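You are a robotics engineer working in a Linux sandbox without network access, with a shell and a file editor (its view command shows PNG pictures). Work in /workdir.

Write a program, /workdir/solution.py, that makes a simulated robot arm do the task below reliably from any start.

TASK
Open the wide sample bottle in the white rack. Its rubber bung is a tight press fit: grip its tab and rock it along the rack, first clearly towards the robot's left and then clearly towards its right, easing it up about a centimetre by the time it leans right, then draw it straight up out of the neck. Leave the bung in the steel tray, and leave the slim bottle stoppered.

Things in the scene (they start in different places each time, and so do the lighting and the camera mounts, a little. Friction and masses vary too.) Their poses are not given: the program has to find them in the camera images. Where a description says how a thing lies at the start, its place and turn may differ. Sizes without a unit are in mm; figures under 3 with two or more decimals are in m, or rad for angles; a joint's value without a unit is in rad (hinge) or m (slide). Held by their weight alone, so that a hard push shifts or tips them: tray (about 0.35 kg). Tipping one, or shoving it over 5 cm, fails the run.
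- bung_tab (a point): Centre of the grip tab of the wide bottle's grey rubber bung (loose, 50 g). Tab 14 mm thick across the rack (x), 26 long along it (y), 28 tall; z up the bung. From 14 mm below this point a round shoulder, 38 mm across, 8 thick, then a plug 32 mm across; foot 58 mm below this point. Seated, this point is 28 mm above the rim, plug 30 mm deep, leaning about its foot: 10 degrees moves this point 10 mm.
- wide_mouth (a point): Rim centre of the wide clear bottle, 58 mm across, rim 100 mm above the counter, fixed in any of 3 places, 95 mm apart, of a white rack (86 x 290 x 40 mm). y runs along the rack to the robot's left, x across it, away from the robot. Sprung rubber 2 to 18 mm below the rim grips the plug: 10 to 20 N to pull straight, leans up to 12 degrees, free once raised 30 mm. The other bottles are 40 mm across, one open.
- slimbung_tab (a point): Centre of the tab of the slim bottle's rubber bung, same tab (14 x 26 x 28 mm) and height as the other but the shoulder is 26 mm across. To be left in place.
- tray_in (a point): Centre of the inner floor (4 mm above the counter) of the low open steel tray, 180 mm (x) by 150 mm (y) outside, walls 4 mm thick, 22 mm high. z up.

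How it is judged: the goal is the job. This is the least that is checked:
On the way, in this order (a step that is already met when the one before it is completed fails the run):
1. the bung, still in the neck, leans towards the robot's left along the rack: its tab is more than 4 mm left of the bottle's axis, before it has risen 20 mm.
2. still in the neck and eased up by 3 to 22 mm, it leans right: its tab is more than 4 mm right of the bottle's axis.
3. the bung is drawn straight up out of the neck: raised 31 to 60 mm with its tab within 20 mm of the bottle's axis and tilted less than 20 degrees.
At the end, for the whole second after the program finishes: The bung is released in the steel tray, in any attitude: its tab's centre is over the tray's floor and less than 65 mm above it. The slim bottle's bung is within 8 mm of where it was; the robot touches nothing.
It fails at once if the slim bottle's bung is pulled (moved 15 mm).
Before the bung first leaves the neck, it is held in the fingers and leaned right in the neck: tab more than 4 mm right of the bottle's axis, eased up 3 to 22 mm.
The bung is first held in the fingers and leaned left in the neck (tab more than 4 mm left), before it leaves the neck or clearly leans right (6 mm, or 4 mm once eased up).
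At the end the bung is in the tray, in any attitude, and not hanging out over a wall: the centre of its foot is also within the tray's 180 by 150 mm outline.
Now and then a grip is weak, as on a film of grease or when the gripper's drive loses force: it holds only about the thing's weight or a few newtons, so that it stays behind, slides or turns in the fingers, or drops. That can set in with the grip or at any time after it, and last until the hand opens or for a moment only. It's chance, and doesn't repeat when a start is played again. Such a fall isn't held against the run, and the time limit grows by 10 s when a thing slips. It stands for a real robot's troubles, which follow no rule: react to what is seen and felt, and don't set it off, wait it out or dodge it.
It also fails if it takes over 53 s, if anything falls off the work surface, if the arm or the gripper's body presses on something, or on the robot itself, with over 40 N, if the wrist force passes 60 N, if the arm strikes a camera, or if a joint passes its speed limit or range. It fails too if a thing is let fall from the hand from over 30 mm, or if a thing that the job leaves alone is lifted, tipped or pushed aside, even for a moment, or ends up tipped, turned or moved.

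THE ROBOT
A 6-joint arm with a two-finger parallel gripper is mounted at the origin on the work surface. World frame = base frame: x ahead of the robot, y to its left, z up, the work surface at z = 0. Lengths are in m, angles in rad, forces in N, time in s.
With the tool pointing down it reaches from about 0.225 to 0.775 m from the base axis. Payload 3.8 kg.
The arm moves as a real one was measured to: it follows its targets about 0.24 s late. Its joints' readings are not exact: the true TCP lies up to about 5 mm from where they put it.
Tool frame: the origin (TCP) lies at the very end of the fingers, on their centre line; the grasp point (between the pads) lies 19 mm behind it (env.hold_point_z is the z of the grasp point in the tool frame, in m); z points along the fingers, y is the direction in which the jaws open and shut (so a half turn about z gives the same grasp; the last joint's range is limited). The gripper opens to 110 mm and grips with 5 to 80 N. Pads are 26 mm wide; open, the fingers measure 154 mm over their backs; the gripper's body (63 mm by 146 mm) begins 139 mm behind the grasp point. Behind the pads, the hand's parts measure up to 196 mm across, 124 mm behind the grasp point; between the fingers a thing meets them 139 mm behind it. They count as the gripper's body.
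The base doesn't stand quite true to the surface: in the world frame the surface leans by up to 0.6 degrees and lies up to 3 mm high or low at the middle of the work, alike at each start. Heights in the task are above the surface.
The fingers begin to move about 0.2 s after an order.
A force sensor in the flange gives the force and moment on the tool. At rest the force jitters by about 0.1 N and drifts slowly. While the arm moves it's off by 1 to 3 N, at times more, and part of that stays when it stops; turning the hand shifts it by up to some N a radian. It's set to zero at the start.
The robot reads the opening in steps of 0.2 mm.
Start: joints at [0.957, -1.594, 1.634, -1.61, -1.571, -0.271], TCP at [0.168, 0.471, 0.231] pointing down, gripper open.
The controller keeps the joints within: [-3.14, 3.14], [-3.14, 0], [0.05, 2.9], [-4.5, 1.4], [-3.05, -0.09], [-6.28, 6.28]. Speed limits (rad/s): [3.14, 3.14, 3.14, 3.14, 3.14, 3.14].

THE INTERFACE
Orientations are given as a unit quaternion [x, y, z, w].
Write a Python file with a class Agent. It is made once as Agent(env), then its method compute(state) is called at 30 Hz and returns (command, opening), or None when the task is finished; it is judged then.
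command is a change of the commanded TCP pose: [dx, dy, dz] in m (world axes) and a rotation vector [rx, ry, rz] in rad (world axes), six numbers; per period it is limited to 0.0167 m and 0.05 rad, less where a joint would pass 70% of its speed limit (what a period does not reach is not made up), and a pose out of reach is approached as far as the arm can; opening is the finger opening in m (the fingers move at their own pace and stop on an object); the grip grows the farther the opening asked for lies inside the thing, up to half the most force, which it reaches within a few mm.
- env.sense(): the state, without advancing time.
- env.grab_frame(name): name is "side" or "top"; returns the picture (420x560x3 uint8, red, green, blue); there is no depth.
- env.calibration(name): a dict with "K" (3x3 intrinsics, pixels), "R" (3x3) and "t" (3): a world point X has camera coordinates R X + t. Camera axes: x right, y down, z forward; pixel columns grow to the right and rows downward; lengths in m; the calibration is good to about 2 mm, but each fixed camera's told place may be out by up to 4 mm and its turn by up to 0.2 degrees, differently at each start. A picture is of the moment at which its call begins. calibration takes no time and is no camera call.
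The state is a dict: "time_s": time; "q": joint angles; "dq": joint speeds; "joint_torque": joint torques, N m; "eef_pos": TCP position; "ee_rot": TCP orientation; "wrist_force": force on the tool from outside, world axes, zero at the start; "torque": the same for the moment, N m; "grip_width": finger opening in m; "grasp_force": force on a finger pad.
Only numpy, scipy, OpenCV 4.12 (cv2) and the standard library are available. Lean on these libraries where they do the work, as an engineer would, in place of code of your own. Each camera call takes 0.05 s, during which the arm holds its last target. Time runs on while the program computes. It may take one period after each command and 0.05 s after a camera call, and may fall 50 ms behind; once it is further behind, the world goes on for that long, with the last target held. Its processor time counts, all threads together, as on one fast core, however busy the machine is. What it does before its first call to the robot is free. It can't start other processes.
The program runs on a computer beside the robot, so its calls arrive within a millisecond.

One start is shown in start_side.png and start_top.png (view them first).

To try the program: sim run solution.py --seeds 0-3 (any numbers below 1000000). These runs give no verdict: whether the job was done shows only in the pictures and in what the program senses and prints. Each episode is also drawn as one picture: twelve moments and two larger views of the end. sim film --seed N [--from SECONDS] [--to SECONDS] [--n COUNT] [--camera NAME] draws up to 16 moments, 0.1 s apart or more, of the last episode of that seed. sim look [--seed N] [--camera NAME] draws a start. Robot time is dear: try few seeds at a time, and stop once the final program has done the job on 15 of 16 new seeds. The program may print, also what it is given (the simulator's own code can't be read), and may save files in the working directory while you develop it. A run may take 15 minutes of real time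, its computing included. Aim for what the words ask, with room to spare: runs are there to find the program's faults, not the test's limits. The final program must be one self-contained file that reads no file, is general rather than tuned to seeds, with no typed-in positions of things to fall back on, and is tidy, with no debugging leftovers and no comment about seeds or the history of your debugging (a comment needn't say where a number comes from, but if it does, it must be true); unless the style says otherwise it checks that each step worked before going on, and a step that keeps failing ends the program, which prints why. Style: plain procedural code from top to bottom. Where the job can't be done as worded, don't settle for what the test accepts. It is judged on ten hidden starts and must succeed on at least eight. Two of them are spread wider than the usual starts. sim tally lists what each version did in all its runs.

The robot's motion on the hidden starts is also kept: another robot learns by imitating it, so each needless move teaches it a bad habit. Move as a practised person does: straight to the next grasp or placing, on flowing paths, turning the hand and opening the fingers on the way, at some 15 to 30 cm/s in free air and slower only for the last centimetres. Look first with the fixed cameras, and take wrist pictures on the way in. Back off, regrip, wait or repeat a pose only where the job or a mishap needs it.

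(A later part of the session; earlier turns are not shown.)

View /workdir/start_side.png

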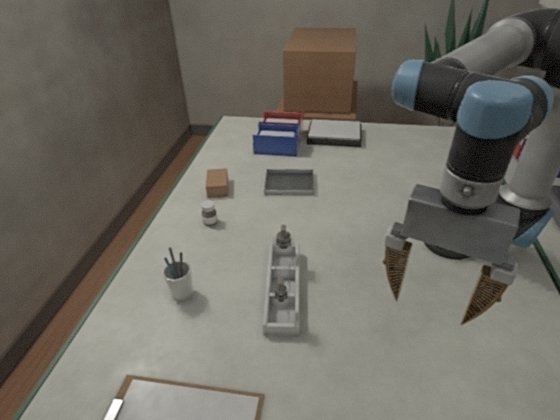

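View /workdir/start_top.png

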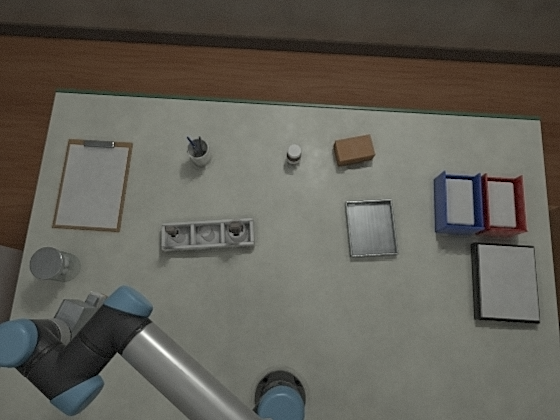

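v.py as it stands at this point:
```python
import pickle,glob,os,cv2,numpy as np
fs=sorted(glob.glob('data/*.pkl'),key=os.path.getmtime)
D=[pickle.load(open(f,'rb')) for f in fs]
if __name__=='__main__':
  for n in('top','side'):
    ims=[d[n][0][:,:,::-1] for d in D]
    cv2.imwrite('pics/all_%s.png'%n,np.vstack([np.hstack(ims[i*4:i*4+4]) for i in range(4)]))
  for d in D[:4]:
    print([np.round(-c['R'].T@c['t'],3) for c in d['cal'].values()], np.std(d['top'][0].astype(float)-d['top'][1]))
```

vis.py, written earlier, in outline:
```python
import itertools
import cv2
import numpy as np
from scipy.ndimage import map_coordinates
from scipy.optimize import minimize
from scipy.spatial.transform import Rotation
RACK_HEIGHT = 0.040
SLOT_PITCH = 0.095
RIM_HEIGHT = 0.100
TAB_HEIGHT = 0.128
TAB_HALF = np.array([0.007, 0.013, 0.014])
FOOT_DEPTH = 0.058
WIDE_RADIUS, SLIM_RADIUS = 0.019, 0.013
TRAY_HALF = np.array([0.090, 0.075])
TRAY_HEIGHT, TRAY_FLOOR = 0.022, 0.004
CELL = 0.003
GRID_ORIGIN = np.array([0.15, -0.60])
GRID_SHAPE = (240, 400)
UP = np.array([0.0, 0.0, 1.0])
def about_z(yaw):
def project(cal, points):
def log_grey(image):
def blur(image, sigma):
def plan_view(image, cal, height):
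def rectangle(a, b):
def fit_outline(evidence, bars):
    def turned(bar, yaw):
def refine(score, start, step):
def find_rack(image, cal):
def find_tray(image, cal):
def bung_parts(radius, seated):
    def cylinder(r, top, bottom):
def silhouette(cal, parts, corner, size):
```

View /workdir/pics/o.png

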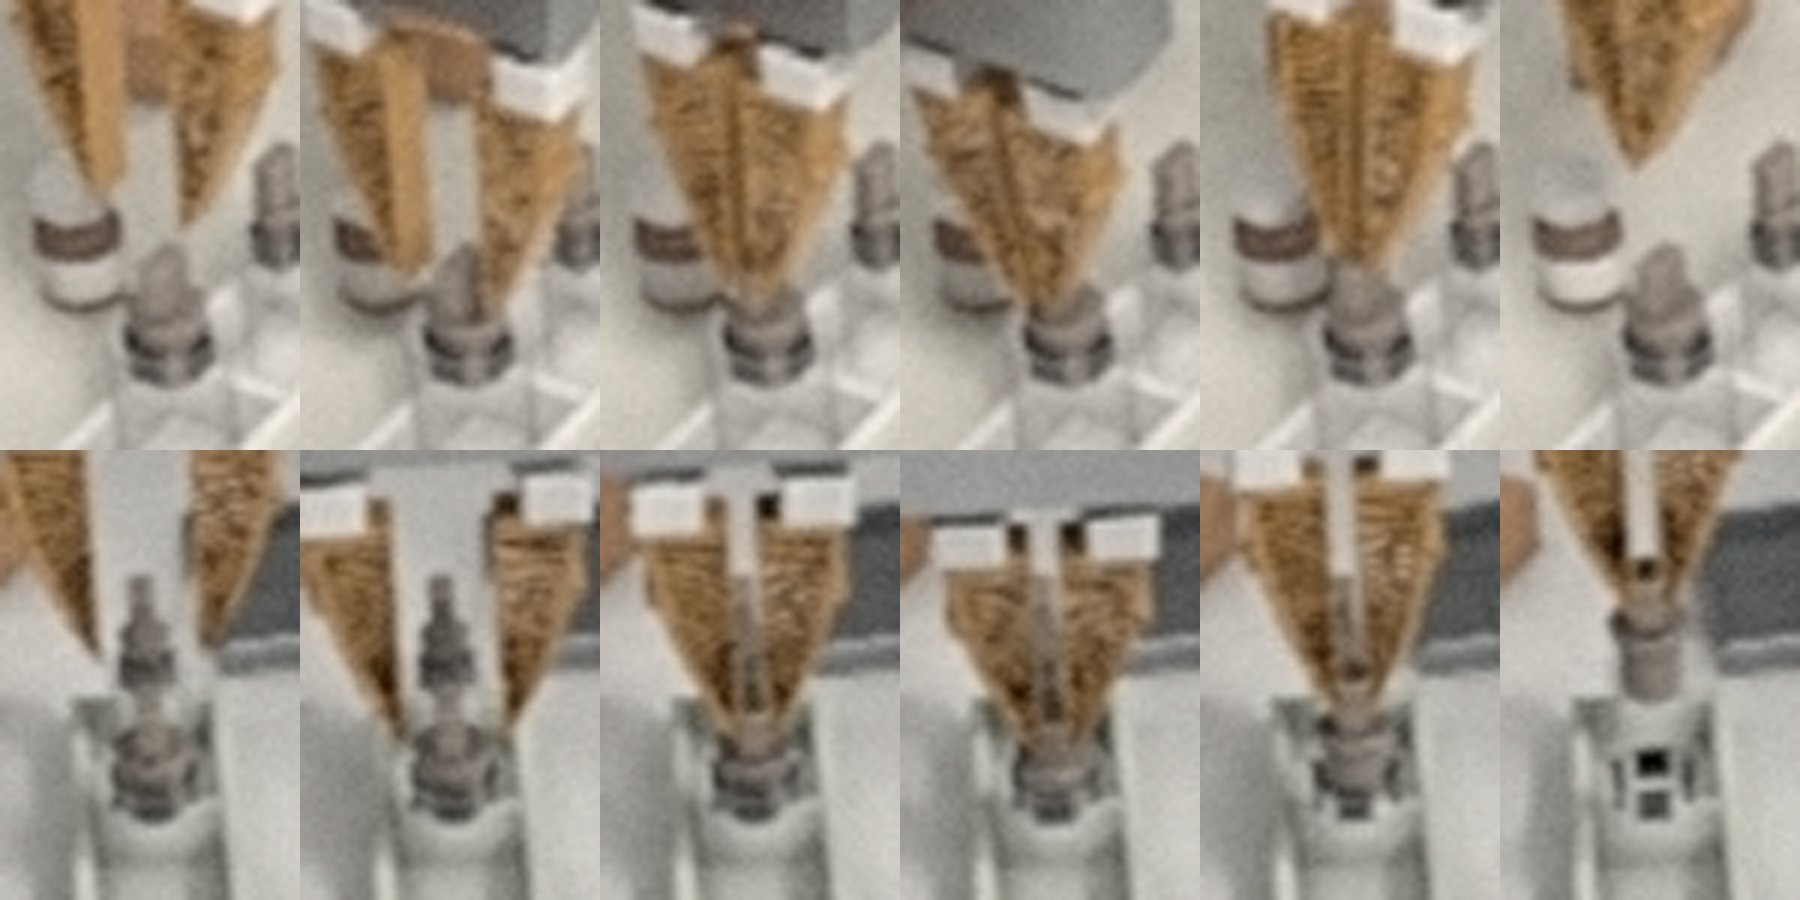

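```bash
cd /workdir; cat > p3.py <<'E'
from v import *
import vis
from vis import *
def second(xy):
    i,j=((xy-GRID_ORIGIN)/CELL).astype(int); m=vis.DBG.copy(); m[max(i-10,0):i+10,max(j-10,0):j+10]=0; return m.max(), *(GRID_ORIGIN+CELL*np.array(np.unravel_index(m.argmax(),m.shape)))
def ev(image,cal):
    grey = plan_view(log_grey(image), cal, TRAY_HEIGHT)
    edges = blur(np.minimum(np.abs(blur(grey, 0.7) - blur(grey, 2.0)) / 0.06, 1.0), 1.0)
    colour = blur(plan_view(image, cal, TRAY_HEIGHT), 3)
    coloured = np.float32(np.ptp(colour, axis=2) > 0.35 * colour.max(axis=2))
    return edges, coloured
out=[]
for k,d in enumerate(D):
    im={n:np.float32(d[n][0]) for n in('top','side')}; c=d['cal']
    e,col=ev(im['top'],c['top'])
    E=e-0.5*blur(e,6)-cv2.dilate(col,np.ones((7,7)))
    xy,yaw,s=fit_outline(E,rectangle(*(TRAY_HALF-.002)))
    print(np.round([*xy,yaw,s],3),np.round(second(xy),2))
    w=np.uint8(np.clip(E*150+100,0,255)); w=cv2.cvtColor(w,cv2.COLOR_GRAY2BGR)
    for a,b in rectangle(*TRAY_HALF):
        p=[tuple(np.int32((about_z(yaw).apply([*q,0])[:2]+xy-GRID_ORIGIN)/CELL+.5)[::-1]) for q in(a,b)]
        cv2.line(w,*p,(0,0,255))
    out.append(w)
cv2.imwrite('pics/o.png',np.vstack([np.hstack(out[i*4:i*4+4]) for i in range(4)]))
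E
python3 p3.py
```

View /workdir/pics/o.png

```text
[ 0.51  -0.295 -0.386  0.514] [0.26 0.48 0.06]
[ 0.414 -0.133  0.163  0.473] [0.33 0.68 0.05]
[ 0.523 -0.205  0.391  0.517] [ 0.27  0.55 -0.21]
[ 0.541 -0.169 -0.311  0.525] [ 0.28  0.53 -0.2 ]
[ 0.555 -0.302 -0.285  0.531] [ 0.36  0.61 -0.53]
[ 0.422 -0.179  0.302  0.487] [0.26 0.62 0.1 ]
[ 0.457 -0.202 -0.103  0.509] [0.23 0.5  0.3 ]
[ 0.573 -0.264  0.019  0.541] [0.28 0.4  0.22]
[ 0.457 -0.255  0.099  0.562] [ 0.32  0.63 -0.52]
[ 0.371 -0.314  0.139  0.488] [0.24 0.58 0.1 ]
[ 0.41  -0.284 -0.291  0.551] [0.25 0.5  0.23]
[ 0.562 -0.224  0.339  0.497] [0.29 0.67 0.01]
[ 0.551 -0.145 -0.084  0.608] [ 0.27  0.63 -0.16]
[ 0.526 -0.247 -0.368  0.578] [ 0.33  0.61 -0.52]
[ 0.54  -0.141 -0.268  0.465] [0.3  0.67 0.3 ]
[ 0.581 -0.186  0.241  0.586] [ 0.4   0.64 -0.51]
```

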